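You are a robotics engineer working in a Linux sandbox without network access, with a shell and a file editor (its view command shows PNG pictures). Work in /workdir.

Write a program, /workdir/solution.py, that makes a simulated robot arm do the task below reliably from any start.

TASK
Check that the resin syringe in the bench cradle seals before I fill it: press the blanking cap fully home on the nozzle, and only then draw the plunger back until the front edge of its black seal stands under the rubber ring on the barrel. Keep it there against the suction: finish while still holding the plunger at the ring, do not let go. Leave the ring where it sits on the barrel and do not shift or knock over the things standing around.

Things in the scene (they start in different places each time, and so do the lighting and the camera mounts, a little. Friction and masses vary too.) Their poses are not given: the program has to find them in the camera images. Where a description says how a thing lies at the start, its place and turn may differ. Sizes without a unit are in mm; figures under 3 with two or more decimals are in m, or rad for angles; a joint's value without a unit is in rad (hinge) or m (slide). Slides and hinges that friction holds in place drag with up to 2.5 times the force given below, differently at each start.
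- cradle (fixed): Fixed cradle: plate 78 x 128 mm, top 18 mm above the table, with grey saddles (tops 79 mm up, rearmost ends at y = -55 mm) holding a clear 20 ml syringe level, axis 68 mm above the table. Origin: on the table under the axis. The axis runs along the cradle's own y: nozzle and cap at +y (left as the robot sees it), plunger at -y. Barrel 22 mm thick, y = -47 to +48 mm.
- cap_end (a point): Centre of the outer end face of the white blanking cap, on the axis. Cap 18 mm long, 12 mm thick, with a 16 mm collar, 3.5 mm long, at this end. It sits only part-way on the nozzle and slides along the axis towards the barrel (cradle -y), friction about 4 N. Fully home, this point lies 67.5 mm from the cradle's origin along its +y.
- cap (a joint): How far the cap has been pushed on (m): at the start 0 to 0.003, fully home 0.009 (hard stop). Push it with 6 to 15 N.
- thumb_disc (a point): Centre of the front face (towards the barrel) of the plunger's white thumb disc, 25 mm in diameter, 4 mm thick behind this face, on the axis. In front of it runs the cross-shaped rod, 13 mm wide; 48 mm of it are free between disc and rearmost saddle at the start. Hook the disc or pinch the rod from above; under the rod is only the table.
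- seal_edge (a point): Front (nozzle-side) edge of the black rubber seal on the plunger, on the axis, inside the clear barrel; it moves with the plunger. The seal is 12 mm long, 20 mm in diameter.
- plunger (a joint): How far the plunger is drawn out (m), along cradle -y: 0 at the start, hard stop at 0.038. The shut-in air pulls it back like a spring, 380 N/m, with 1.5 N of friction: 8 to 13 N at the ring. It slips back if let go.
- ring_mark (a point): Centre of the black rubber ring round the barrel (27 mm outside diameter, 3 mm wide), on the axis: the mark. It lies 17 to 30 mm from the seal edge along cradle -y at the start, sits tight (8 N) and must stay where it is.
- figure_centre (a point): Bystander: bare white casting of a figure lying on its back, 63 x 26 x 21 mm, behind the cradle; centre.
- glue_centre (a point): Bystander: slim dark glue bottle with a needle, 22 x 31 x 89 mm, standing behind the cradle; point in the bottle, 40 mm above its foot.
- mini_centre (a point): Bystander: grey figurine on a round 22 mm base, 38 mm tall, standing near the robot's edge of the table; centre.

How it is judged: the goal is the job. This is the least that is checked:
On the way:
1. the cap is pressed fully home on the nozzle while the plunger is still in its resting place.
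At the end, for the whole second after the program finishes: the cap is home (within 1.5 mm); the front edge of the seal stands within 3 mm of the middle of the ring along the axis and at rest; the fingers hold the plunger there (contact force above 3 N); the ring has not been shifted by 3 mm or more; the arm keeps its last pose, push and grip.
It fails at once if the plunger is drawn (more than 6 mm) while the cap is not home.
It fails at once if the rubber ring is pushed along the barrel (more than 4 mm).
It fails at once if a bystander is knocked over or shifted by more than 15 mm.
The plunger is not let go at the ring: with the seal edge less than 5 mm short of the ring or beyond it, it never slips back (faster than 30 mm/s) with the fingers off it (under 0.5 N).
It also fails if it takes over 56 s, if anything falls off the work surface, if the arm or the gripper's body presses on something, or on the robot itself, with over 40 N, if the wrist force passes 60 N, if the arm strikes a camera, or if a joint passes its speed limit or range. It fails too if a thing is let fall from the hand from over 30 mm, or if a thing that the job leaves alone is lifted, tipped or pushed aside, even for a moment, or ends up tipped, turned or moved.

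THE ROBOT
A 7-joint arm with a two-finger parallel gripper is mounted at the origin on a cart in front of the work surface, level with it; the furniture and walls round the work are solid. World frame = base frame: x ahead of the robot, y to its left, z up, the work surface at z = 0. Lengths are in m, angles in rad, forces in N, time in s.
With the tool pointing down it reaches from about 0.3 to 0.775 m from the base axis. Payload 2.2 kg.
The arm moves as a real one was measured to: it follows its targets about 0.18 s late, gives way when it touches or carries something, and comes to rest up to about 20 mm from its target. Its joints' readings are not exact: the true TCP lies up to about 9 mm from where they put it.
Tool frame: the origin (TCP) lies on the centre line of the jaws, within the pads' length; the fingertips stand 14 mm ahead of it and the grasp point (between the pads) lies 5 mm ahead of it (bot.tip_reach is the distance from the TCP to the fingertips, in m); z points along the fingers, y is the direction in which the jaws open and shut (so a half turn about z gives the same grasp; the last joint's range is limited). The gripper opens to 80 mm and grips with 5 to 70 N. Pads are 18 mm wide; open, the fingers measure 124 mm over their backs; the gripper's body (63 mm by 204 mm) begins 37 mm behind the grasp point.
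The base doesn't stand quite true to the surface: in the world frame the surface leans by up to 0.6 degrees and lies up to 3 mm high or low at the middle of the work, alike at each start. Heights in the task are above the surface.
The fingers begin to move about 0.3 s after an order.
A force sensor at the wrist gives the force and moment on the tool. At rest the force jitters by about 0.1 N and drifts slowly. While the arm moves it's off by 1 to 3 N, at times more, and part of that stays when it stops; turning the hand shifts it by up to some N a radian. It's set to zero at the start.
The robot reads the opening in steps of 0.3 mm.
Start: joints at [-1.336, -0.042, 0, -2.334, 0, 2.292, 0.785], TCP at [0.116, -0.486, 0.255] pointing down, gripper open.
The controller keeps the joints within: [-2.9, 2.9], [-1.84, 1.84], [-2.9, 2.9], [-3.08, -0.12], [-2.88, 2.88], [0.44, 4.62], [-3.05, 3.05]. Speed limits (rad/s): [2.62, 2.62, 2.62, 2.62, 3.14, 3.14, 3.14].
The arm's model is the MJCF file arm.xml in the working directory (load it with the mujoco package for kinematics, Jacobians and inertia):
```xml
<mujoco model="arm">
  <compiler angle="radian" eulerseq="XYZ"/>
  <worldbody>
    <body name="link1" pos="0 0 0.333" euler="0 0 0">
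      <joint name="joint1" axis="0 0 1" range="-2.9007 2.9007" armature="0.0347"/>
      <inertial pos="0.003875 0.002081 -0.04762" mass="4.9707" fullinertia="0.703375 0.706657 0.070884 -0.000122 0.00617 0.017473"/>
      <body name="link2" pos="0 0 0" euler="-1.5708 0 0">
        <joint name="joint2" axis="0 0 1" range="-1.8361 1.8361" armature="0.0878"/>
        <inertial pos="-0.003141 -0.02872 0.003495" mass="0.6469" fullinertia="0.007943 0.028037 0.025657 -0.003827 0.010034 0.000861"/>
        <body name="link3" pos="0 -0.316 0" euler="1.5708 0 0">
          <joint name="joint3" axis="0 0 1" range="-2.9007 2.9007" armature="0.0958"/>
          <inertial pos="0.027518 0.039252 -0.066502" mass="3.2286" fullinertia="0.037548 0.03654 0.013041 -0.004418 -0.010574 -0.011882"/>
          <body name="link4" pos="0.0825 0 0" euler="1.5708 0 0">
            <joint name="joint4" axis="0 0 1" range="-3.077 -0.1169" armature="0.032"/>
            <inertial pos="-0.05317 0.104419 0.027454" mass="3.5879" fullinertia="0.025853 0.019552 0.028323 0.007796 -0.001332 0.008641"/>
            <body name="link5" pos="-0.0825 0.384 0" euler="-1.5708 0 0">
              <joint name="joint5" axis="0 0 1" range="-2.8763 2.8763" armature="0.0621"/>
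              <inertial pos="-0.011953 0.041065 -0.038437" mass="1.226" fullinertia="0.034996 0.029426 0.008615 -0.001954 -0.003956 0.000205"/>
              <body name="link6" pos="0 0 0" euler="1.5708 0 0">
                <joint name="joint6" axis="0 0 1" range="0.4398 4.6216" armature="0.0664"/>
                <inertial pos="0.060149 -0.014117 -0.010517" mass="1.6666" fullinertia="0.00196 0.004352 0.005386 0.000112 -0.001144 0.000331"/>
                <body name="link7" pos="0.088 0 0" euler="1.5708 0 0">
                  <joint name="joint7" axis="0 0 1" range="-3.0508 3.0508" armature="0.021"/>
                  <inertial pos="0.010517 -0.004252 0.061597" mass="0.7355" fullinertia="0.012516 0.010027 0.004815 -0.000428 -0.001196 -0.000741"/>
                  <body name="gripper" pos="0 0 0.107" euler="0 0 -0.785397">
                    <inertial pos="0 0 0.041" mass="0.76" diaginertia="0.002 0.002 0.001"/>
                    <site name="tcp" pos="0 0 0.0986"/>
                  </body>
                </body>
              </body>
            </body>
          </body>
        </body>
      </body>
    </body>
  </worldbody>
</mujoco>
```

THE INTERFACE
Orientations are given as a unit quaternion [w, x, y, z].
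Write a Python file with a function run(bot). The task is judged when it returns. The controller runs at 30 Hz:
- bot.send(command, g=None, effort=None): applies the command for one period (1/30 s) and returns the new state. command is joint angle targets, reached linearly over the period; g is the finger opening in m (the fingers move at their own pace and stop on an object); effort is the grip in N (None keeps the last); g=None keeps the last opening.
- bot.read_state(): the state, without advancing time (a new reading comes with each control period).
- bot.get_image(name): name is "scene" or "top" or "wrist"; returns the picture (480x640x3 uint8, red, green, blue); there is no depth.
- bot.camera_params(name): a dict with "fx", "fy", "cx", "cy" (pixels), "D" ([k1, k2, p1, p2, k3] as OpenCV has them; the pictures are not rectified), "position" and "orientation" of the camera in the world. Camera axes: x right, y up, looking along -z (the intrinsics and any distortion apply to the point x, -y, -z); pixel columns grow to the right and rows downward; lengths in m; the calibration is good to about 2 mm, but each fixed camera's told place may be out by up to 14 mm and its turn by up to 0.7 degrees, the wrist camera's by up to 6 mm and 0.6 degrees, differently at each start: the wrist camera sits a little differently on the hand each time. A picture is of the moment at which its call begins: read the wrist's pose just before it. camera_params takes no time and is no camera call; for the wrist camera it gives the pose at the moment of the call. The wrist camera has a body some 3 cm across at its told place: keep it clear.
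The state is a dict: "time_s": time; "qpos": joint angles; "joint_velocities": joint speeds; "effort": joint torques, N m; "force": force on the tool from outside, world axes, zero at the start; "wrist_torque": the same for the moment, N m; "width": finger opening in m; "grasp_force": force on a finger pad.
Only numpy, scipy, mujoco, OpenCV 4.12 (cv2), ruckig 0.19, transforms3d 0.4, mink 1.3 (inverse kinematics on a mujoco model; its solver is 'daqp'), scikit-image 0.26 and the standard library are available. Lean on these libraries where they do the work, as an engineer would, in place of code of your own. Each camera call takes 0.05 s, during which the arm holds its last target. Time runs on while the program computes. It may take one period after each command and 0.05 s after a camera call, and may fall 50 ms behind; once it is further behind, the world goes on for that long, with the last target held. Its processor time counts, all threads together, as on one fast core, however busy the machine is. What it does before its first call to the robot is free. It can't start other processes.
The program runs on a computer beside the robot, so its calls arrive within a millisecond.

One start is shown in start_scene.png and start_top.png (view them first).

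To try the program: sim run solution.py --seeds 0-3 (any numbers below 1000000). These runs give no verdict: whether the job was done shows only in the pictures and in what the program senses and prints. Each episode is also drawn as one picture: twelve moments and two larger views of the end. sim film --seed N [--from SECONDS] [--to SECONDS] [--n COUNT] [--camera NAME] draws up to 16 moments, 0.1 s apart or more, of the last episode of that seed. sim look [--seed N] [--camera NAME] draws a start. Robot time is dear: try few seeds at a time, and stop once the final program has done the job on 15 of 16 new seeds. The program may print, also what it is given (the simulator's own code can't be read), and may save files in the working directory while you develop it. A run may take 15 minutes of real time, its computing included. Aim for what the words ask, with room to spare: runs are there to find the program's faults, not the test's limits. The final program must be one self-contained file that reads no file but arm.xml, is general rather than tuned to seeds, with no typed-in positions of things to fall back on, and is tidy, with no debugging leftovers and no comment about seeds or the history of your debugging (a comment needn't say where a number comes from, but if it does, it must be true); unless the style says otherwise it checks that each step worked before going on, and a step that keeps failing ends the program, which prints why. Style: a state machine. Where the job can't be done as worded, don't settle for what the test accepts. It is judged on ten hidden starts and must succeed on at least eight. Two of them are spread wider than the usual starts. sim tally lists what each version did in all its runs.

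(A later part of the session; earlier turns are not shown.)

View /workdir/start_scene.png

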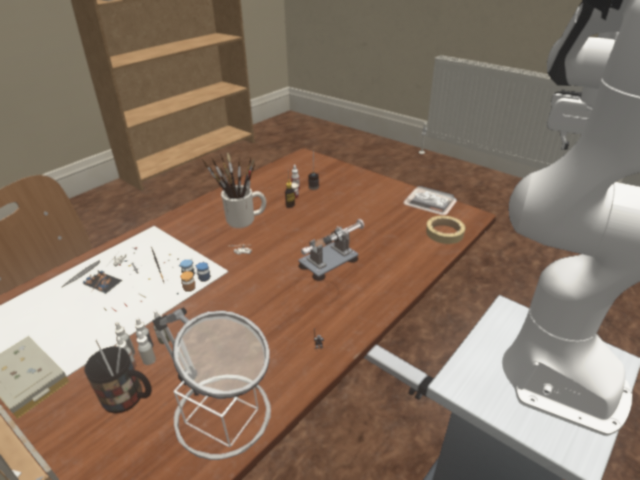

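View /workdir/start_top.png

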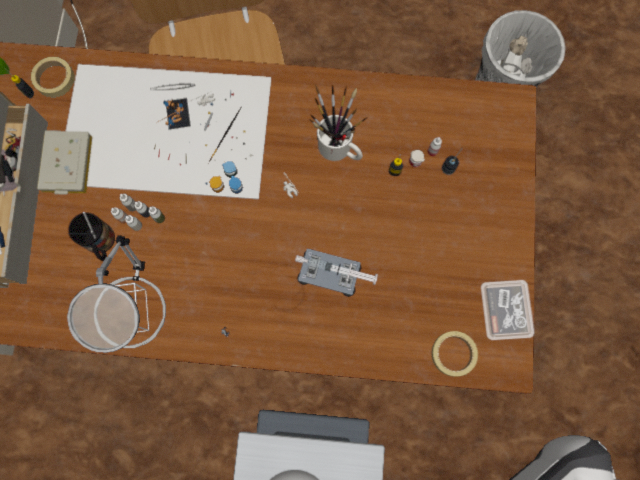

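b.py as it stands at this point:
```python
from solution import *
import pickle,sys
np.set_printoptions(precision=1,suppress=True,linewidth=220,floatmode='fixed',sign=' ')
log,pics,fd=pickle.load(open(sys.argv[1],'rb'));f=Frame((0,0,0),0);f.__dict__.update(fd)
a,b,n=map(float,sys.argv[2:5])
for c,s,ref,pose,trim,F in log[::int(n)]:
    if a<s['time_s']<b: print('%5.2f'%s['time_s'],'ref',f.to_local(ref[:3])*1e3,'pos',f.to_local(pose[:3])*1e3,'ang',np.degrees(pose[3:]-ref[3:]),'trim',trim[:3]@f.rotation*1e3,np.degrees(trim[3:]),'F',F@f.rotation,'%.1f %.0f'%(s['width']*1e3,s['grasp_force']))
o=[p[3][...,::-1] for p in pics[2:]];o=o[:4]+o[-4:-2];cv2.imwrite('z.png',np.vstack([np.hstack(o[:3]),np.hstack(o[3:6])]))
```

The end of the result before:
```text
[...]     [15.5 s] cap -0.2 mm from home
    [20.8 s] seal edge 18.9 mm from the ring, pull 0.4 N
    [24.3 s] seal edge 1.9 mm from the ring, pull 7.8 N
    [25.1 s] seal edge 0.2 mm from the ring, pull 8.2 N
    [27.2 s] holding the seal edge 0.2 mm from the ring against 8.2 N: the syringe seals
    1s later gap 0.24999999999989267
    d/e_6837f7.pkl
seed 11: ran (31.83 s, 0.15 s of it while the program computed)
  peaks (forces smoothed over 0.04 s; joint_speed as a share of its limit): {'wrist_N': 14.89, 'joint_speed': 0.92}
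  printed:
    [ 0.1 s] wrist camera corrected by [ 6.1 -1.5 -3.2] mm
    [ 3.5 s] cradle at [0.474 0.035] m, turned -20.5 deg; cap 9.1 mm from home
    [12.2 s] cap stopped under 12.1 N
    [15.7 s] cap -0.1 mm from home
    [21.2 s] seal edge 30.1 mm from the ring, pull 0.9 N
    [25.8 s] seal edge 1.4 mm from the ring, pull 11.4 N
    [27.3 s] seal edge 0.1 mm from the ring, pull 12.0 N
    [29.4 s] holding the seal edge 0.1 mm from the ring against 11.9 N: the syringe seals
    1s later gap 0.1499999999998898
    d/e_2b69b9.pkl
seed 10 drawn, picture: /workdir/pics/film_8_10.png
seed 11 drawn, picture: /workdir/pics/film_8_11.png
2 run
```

```bash
cd /workdir; cat > c.py <<'E'
import pickle,sys,numpy as np
np.set_printoptions(precision=2,suppress=True,linewidth=200)
log,pics,fd=pickle.load(open(sys.argv[1],'rb'))
for c,s,ref,pose,trim,F in log[::8]:
    if s['time_s']<24: print('%5.2f'%s['time_s'],c,s['joint_velocities'],(pose-ref)[:3]*1e3,F)
E
python c.py d/e_2b69b9.pkl; python b.py d/e_2b69b9.pkl 0 0 1
```

View /workdir/pics/film_8_11.png

View /workdir/z.png

```text
 0.03 [-1.34 -0.04  0.   -2.34  0.    2.29  0.79] [-0.  0.  0.  0.  0. -0. -0.] [0. 0. 0.] [0. 0. 0.]
 0.55 [-1.33 -0.05  0.   -2.35  0.    2.3   0.78] [-0. -0. -0. -0.  0.  0.  0.] [-4.17 -3.18  1.51] [-0.02 -0.17  0.08]
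 0.82 [-1.25 -0.1   0.01 -2.43  0.    2.33  0.69] [ 0.26 -0.01 -0.   -0.15  0.    0.09 -0.24] [-28.4  -31.     2.71] [-0.61 -0.76  0.15]
 1.08 [-1.1  -0.24  0.01 -2.59  0.    2.36  0.49] [ 0.55 -0.35  0.01 -0.48 -0.    0.09 -0.63] [-29.11 -64.69  -4.39] [-0.21 -0.99 -0.13]
 1.35 [-0.89 -0.39  0.01 -2.75  0.01  2.37  0.26] [ 0.76 -0.61  0.01 -0.65 -0.    0.03 -0.81] [-22.83 -77.25  -2.38] [-0.16  0.21 -0.12]
 1.62 [-0.63 -0.49  0.01 -2.85  0.01  2.37  0.09] [ 0.95 -0.48  0.01 -0.47  0.    0.02 -0.66] [-22.83 -71.2    0.92] [0.28 0.64 0.26]
 1.88 [-0.34 -0.49  0.01 -2.86  0.01  2.38 -0.06] [ 1.07 -0.14  0.   -0.17  0.    0.07 -0.55] [-26.3  -66.44   2.2 ] [ 0.92 -0.15  0.65]
 2.15 [-0.08 -0.38  0.01 -2.8   0.01  2.42 -0.21] [ 1.02  0.06  0.    0.    0.    0.17 -0.57] [-31.41 -58.34   5.21] [0.75 0.29 0.06]
 2.42 [ 0.06 -0.23  0.   -2.67  0.01  2.44 -0.34] [ 0.58  0.49 -0.    0.39  0.    0.12 -0.54] [-41.95 -30.56   8.15] [ 0.74  0.75 -0.33]
 2.68 [ 0.09 -0.12 -0.   -2.58  0.01  2.45 -0.41] [ 0.16  0.55  0.    0.44 -0.    0.03 -0.32] [-19.21  -4.35   7.42] [0.44 0.94 0.55]
 2.95 [ 0.08 -0.17  0.   -2.61  0.02  2.45 -0.39] [-0.    0.09 -0.04  0.03 -0.    0.03  0.  ] [ 5.64  3.71 -5.3 ] [1.07 0.57 0.01]
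 3.22 [ 0.08 -0.2   0.   -2.64  0.02  2.45 -0.38] [ 0.   -0.09  0.   -0.02  0.    0.    0.  ] [ 7.48  1.15 -3.48] [ 0.07  0.24 -0.06]
 3.48 [ 0.08 -0.2   0.   -2.64  0.02  2.45 -0.37] [ 0.   -0.04  0.   -0.04 -0.   -0.    0.  ] [3.74 0.81 0.25] [0.24 0.54 0.11]
 3.80 [ 0.09 -0.18  0.   -2.63  0.01  2.48 -0.35] [ 0.  0.  0. -0.  0. -0.  0.] [-0.83 -3.33  3.59] [ 0.12 -0.04 -0.3 ]
 4.07 [ 0.16 -0.06  0.01 -2.63 -0.14  2.7  -0.15] [ 0.21  0.21 -0.   -0.07 -0.3   0.7   0.48] [-18.71 -31.63  30.8 ] [ 0.26 -0.8   0.46]
 4.33 [ 0.22  0.15 -0.01 -2.54 -0.65  2.9   0.39] [ 0.23  0.72 -0.    0.11 -1.93  0.97  2.06] [-26.63 -38.84  41.12] [ 0.16 -0.02 -0.81]
 4.60 [ 0.21  0.26 -0.01 -2.43 -0.95  2.91  0.69] [ 0.03  0.57 -0.    0.49 -1.23  0.07  1.32] [-19.28  -6.91  10.26] [-0.9   1.05 -0.92]
 4.87 [ 0.2   0.21  0.   -2.46 -0.92  2.9   0.66] [-0.01  0.02 -0.    0.07  0.    0.    0.  ] [ 5.37  3.81 -6.18] [ 0.38  0.71 -1.03]
 5.13 [ 0.2   0.19  0.   -2.49 -0.9   2.9   0.64] [ 0.   -0.05 -0.   -0.06  0.   -0.   -0.  ] [ 7.79  3.5  -2.97] [-0.06  0.05 -0.16]
 5.40 [ 0.2   0.19  0.   -2.49 -0.89  2.89  0.62] [-0.   -0.04 -0.01 -0.04 -0.   -0.   -0.  ] [ 1.93  1.9  -1.06] [-0.28  0.01 -0.09]
 5.67 [ 0.2   0.23 -0.   -2.47 -0.93  2.9   0.65] [-0.01 -0.   -0.01 -0.01 -0.   -0.    0.  ] [-2.52  1.63  9.27] [-0.08  0.01 -0.04]
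 5.93 [ 0.18  0.3  -0.   -2.42 -1.01  2.93  0.72] [-0.06  0.15 -0.    0.04 -0.24  0.    0.09] [-8.55 -1.25 13.56] [ 0.19 -0.06  0.53]
 6.20 [ 0.17  0.35 -0.   -2.38 -1.07  2.95  0.78] [-0.03  0.23  0.    0.19 -0.2   0.07  0.21] [-7.5  -2.2   8.66] [-0.22 -0.21  0.14]
 6.47 [ 0.16  0.38 -0.   -2.36 -1.12  2.96  0.83] [-0.04  0.14 -0.    0.09 -0.2   0.04  0.18] [-3.16  0.28  6.88] [ 0.06  0.01 -0.15]
 6.73 [ 0.15  0.42 -0.   -2.33 -1.16  2.96  0.86] [-0.03  0.13 -0.    0.1  -0.17  0.03  0.15] [-2.59 -0.3   5.16] [-0.19  0.22 -0.16]
 7.00 [ 0.15  0.41  0.   -2.34 -1.16  2.96  0.86] [ 0.    0.03  0.    0.02 -0.    0.01  0.  ] [ 1.12 -0.64 -2.75] [ 0.43 -0.18 -0.08]
 7.27 [ 0.16  0.39  0.   -2.35 -1.15  2.96  0.86] [ 0.  0. -0.  0. -0. -0.  0.] [ 1.71 -0.07 -2.98] [-0.2   0.06  0.11]
 7.53 [ 0.16  0.38  0.   -2.36 -1.15  2.96  0.85] [ 0.  0. -0. -0. -0.  0.  0.] [ 1.71 -0.06 -2.97] [-0.13  0.02  0.11]
 7.80 [ 0.16  0.37  0.   -2.37 -1.14  2.96  0.85] [ 0.   -0.02  0.   -0.   -0.    0.   -0.  ] [ 2.19  0.03 -2.  ] [-0.08 -0.06  0.06]
 8.07 [ 0.16  0.37  0.   -2.37 -1.14  2.95  0.85] [ 0. -0. -0. -0. -0. -0.  0.] [ 2.95  0.16 -0.44] [-0.14  0.05  0.09]
 8.33 [ 0.16  0.36  0.   -2.38 -1.14  2.95  0.84] [-0.   -0.    0.   -0.01 -0.    0.    0.  ] [ 2.68  0.11 -0.6 ] [-0.05 -0.12  0.04]
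 8.60 [ 0.16  0.36 -0.   -2.38 -1.14  2.95  0.84] [ 0.   -0.01 -0.   -0.01 -0.   -0.   -0.  ] [ 1.24  0.33 -0.6 ] [0. 0. 0.]
 8.87 [ 0.16  0.36 -0.   -2.39 -1.14  2.95  0.85] [ 0.   -0.   -0.   -0.01 -0.   -0.    0.  ] [ 2.39  4.03 -0.15] [0.01 0.03 0.17]
 9.13 [ 0.15  0.36 -0.   -2.39 -1.16  2.96  0.85] [-0.01 -0.02 -0.   -0.02 -0.    0.   -0.  ] [ 1.89  7.31 -0.33] [-0.08 -0.15  0.16]
 9.40 [ 0.14  0.35 -0.   -2.4  -1.17  2.96  0.86] [-0.04 -0.01 -0.   -0.02 -0.06 -0.   -0.  ] [2.84 7.14 0.27] [0.06 0.28 0.15]
 9.67 [ 0.13  0.35 -0.   -2.4  -1.19  2.97  0.87] [-0.04 -0.02 -0.   -0.03 -0.07  0.04  0.05] [ 2.67  6.03 -0.09] [0.05 0.14 0.11]
 9.93 [ 0.12  0.35 -0.   -2.41 -1.2   2.97  0.87] [-0.    0.    0.   -0.   -0.01  0.    0.01] [3.23 8.56 0.23] [ 2.06  2.36 -2.13]
10.20 [ 0.11  0.34 -0.   -2.41 -1.2   2.97  0.87] [-0.    0.    0.   -0.   -0.02  0.01  0.01] [ 4.6  12.2   0.29] [ 3.43  4.08 -3.3 ]
10.47 [ 0.11  0.34 -0.   -2.42 -1.2   2.97  0.87] [-0. -0.  0. -0. -0.  0.  0.] [ 5.96 15.82  0.41] [ 5.14  6.21 -5.6 ]
10.73 [ 0.1   0.34 -0.   -2.42 -1.21  2.96  0.86] [-0.01  0.    0.   -0.   -0.01  0.01 -0.  ] [ 7.14 18.86  0.35] [ 4.66  7.21 -3.79]
11.00 [ 0.09  0.33 -0.   -2.43 -1.21  2.96  0.86] [-0.02 -0.01  0.   -0.01 -0.01  0.   -0.  ] [ 8.02 21.07  0.33] [ 3.95  7.53 -1.84]
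11.27 [ 0.09  0.33 -0.   -2.43 -1.22  2.96  0.87] [-0.03 -0.01  0.   -0.02 -0.04  0.    0.01] [ 8.22 21.36  0.32] [ 3.93  7.45 -1.97]
11.53 [ 0.08  0.33 -0.   -2.44 -1.23  2.96  0.87] [-0.02 -0.    0.01 -0.   -0.03  0.01  0.03] [ 8.35 21.51  0.38] [ 4.51  7.68 -2.82]
11.80 [ 0.08  0.33  0.   -2.44 -1.23  2.96  0.87] [-0.  0.  0. -0. -0.  0.  0.] [ 8.78 22.79  0.47] [ 8.58  9.84 -7.02]
12.07 [ 0.08  0.32  0.   -2.44 -1.23  2.96  0.86] [ 0. -0. -0.  0.  0.  0. -0.] [ 9.03 23.44  0.49] [ 8.49  9.87 -7.2 ]
12.33 [ 0.08  0.33  0.   -2.44 -1.22  2.95  0.86] [ 0.  0.  0.  0. -0. -0.  0.] [ 8.26 21.37  0.46] [0.01 0.04 0.  ]
12.60 [ 0.13  0.34  0.   -2.41 -1.15  2.93  0.84] [ 0.   -0.    0.01  0.    0.05 -0.02 -0.  ] [0.98 2.39 0.19] [-0.4  -3.88  1.47]
12.87 [ 0.17  0.36  0.   -2.38 -1.11  2.92  0.82] [ 0.17 -0.    0.   -0.    0.19 -0.06 -0.01] [ -7.   -12.87  -0.61] [ -8.13 -10.42   7.29]
13.13 [ 0.17  0.37 -0.   -2.36 -1.11  2.92  0.8 ] [-0.   -0.   -0.    0.06  0.01 -0.   -0.07] [-7.28  1.03  1.49] [-8.89 -9.57  7.58]
13.40 [ 0.17  0.38  0.   -2.36 -1.09  2.92  0.79] [ 0.    0.    0.    0.    0.05 -0.03 -0.01] [-2.    0.77  1.77] [-0.11  0.15 -0.21]
13.67 [ 0.19  0.28  0.01 -2.43 -0.98  2.9   0.7 ] [ 0.02 -0.05  0.   -0.01  0.35  0.   -0.33] [  8.62  -3.   -23.22] [-0.51 -0.07 -0.54]
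13.93 [ 0.22  0.15  0.   -2.51 -0.86  2.87  0.6 ] [ 0.15 -0.49  0.   -0.28  0.49 -0.18 -0.4 ] [ 16.29  -0.71 -22.7 ] [ 0.63  0.03 -0.76]
14.20 [ 0.21  0.18 -0.   -2.51 -0.86  2.89  0.59] [ 0.   -0.19 -0.01 -0.21 -0.    0.    0.  ] [-0.24  4.15  7.93] [-0.72 -0.11 -0.08]
14.47 [ 0.16  0.14  0.01 -2.55 -0.56  2.87  0.27] [-0.1   0.    0.   -0.05  0.99  0.   -1.02] [ 1.22 21.04 -1.39] [-0.76 -0.14 -1.55]
14.73 [ 0.12  0.05  0.   -2.59 -0.13  2.72 -0.21] [-0.22 -0.24  0.   -0.13  1.73 -0.49 -1.9 ] [ 17.86  37.14 -13.45] [ 0.11  0.69 -1.06]
15.00 [ 0.06  0.02 -0.   -2.58  0.    2.59 -0.39] [-0.28 -0.27 -0.02 -0.02  0.54 -0.58 -0.8 ] [ 9.85 14.09 -6.56] [ 0.56 -0.42 -0.8 ]
15.27 [ 0.07  0.03  0.   -2.58  0.02  2.6  -0.39] [ 0.    0.    0.01 -0.02  0.07 -0.   -0.05] [-1.56 -5.62  3.08] [-0.33 -1.69 -0.63]
15.53 [ 0.07  0.04 -0.   -2.57  0.02  2.61 -0.39] [ 0.02 -0.    0.    0.    0.    0.    0.  ] [-3.86 -1.61  1.77] [-0.02 -0.69 -1.18]
15.85 [ 0.06  0.04 -0.   -2.57  0.02  2.61 -0.38] [-0.  0.  0.  0.  0. -0.  0.] [-3.86 -0.78  1.82] [ 0.02 -0.01 -0.01]
16.12 [ 0.04  0.03 -0.   -2.64 -0.06  2.75 -0.34] [-0.01 -0.    0.   -0.1  -0.    0.34 -0.  ] [ 2.82 11.28  7.79] [0.16 0.21 0.05]
16.38 [-0.11  0.04 -0.03 -2.75 -0.68  3.05  0.12] [-0.46  0.   -0.07 -0.53 -1.89  1.18  1.29] [14.63 23.37 12.16] [1.06 0.22 0.59]
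16.65 [-0.24  0.11 -0.   -2.66 -1.52  3.11  0.78] [-0.71  0.11  0.    0.13 -2.84  0.43  2.44] [ 5.35 -3.2   7.3 ] [-0.54 -0.52 -0.5 ]
16.92 [-0.21  0.11  0.   -2.66 -1.26  3.09  0.59] [ 0.07  0.08  0.12  0.02  0.29  0.   -0.2 ] [-14.44   1.48  -2.91] [-1.91  0.59 -0.66]
17.18 [-0.23  0.1  -0.   -2.67 -1.29  3.08  0.6 ] [-0.02 -0.   -0.    0.03 -0.   -0.04 -0.  ] [2.29 4.35 0.61] [ 0.69 -0.21  0.16]
17.45 [-0.23  0.11 -0.   -2.67 -1.29  3.09  0.61] [-0.01  0.01 -0.   -0.    0.    0.   -0.  ] [1.66 2.02 1.96] [-0.27  0.21 -0.31]
17.72 [-0.24  0.17 -0.   -2.62 -1.43  3.09  0.75] [-0.05  0.08 -0.    0.03 -0.43 -0.    0.35] [-5.01  2.21  8.96] [0.48 0.11 0.07]
17.98 [-0.24  0.24 -0.   -2.55 -1.53  3.1   0.86] [-0.01  0.26 -0.    0.26 -0.38 -0.    0.41] [-8.25  0.97  9.12] [-0.8   0.22  0.41]
18.25 [-0.25  0.28 -0.   -2.51 -1.64  3.1   0.96] [-0.    0.2  -0.    0.17 -0.41 -0.    0.41] [-2.67  0.45  6.05] [-0.17  0.05 -0.3 ]
18.52 [-0.25  0.32  0.   -2.47 -1.72  3.11  1.05] [-0.    0.14 -0.    0.15 -0.33  0.    0.33] [-3.16  0.15  6.12] [-0.39  0.15 -0.52]
18.78 [-0.25  0.35  0.   -2.45 -1.77  3.11  1.1 ] [-0.    0.16  0.    0.13 -0.21  0.    0.22] [-0.78 -1.04  2.48] [-0.25  0.33 -0.09]
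19.05 [-0.25  0.33 -0.   -2.46 -1.76  3.12  1.09] [ 0.    0.    0.    0.    0.    0.03 -0.  ] [ 1.71 -0.87 -4.12] [-0.16  0.25 -0.42]
19.32 [-0.25  0.31 -0.   -2.47 -1.76  3.11  1.08] [ 0. -0.  0. -0.  0.  0.  0.] [ 1.76 -0.23 -3.89] [-0.12  0.25 -0.16]
19.58 [-0.25  0.3  -0.   -2.49 -1.75  3.11  1.08] [ 0.   -0.02 -0.   -0.    0.    0.   -0.  ] [ 2.09 -0.22 -3.29] [-0.33  0.23 -0.16]
19.85 [-0.25  0.29 -0.   -2.5  -1.74  3.11  1.07] [ 0.   -0.01 -0.   -0.   -0.   -0.    0.  ] [ 3.52 -0.54 -0.81] [-0.11  0.04 -0.23]
20.12 [-0.25  0.29 -0.   -2.5  -1.74  3.11  1.06] [-0.   -0.02  0.   -0.03  0.    0.    0.  ] [ 1.97 -0.16 -1.08] [-0.25  0.11 -0.24]
20.38 [-0.25  0.29 -0.   -2.5  -1.74  3.11  1.06] [ 0.   -0.01  0.   -0.01  0.   -0.   -0.  ] [ 0.55  0.19 -0.43] [-0.05 -0.1  -0.01]
20.65 [-0.25  0.29 -0.   -2.5  -1.74  3.11  1.06] [ 0. -0. -0. -0. -0.  0.  0.] [ 0.48  0.21 -0.13] [ 0.02 -0.19 -0.22]
20.92 [-0.25  0.29 -0.   -2.5  -1.74  3.11  1.06] [ 0.   -0.01 -0.    0.   -0.01 -0.   -0.  ] [-4.61  1.91 -2.21] [-0.68  0.29 -0.76]
21.18 [-0.25  0.29 -0.   -2.5  -1.74  3.11  1.06] [-0. -0. -0.  0. -0.  0. -0.] [-0.   -0.01 -0.  ] [ 1.45  0.37 -4.25]
21.50 [-0.25  0.29 -0.   -2.5  -1.76  3.11  1.08] [ 0.  0.  0.  0.  0. -0.  0.] [0.62 2.55 1.15] [ 1.41  0.42 -4.26]
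21.77 [-0.27  0.29 -0.   -2.49 -1.8   3.12  1.1 ] [-0.05 -0.   -0.    0.   -0.09  0.01  0.03] [1.08 4.77 2.15] [ 2.29  1.32 -3.21]
22.03 [-0.28  0.3  -0.   -2.49 -1.81  3.12  1.11] [-0.02 -0.    0.    0.   -0.03  0.01  0.01] [0.07 3.52 2.79] [ 3.67  2.59 -3.35]
22.30 [-0.3   0.3  -0.   -2.49 -1.83  3.13  1.12] [-0.04 -0.    0.    0.01 -0.07  0.01  0.04] [-0.25  4.7   3.86] [ 4.55  3.34 -4.39]
22.57 [-0.31  0.31 -0.   -2.48 -1.85  3.13  1.12] [-0.03  0.    0.    0.01 -0.06  0.02  0.03] [-1.2   4.55  5.39] [ 5.63  4.45 -6.28]
22.83 [-0.32  0.31 -0.   -2.48 -1.86  3.13  1.13] [-0.04  0.    0.01  0.   -0.06  0.02  0.03] [-1.64  5.59  6.82] [ 5.16  5.56 -4.92]
23.10 [-0.33  0.31 -0.   -2.48 -1.88  3.13  1.13] [-0.04  0.    0.01  0.   -0.04  0.01  0.01] [-2.11  6.02  7.91] [ 4.79  6.82 -3.85]
23.37 [-0.35  0.32 -0.   -2.48 -1.89  3.13  1.13] [-0.04  0.    0.01  0.   -0.04  0.01  0.02] [-2.43  6.42  8.85] [ 5.01  8.06 -3.33]
23.63 [-0.36  0.32 -0.   -2.48 -1.9   3.13  1.13] [-0.04  0.    0.01  0.   -0.03  0.01  0.01] [-3.18  5.38  9.62] [ 5.14  9.46 -2.81]
23.90 [-0.36  0.32 -0.   -2.48 -1.89  3.12  1.13] [-0. -0.  0.  0. -0.  0.  0.] [-3.97  3.77 10.21] [ 4.43 10.25 -1.95]
```

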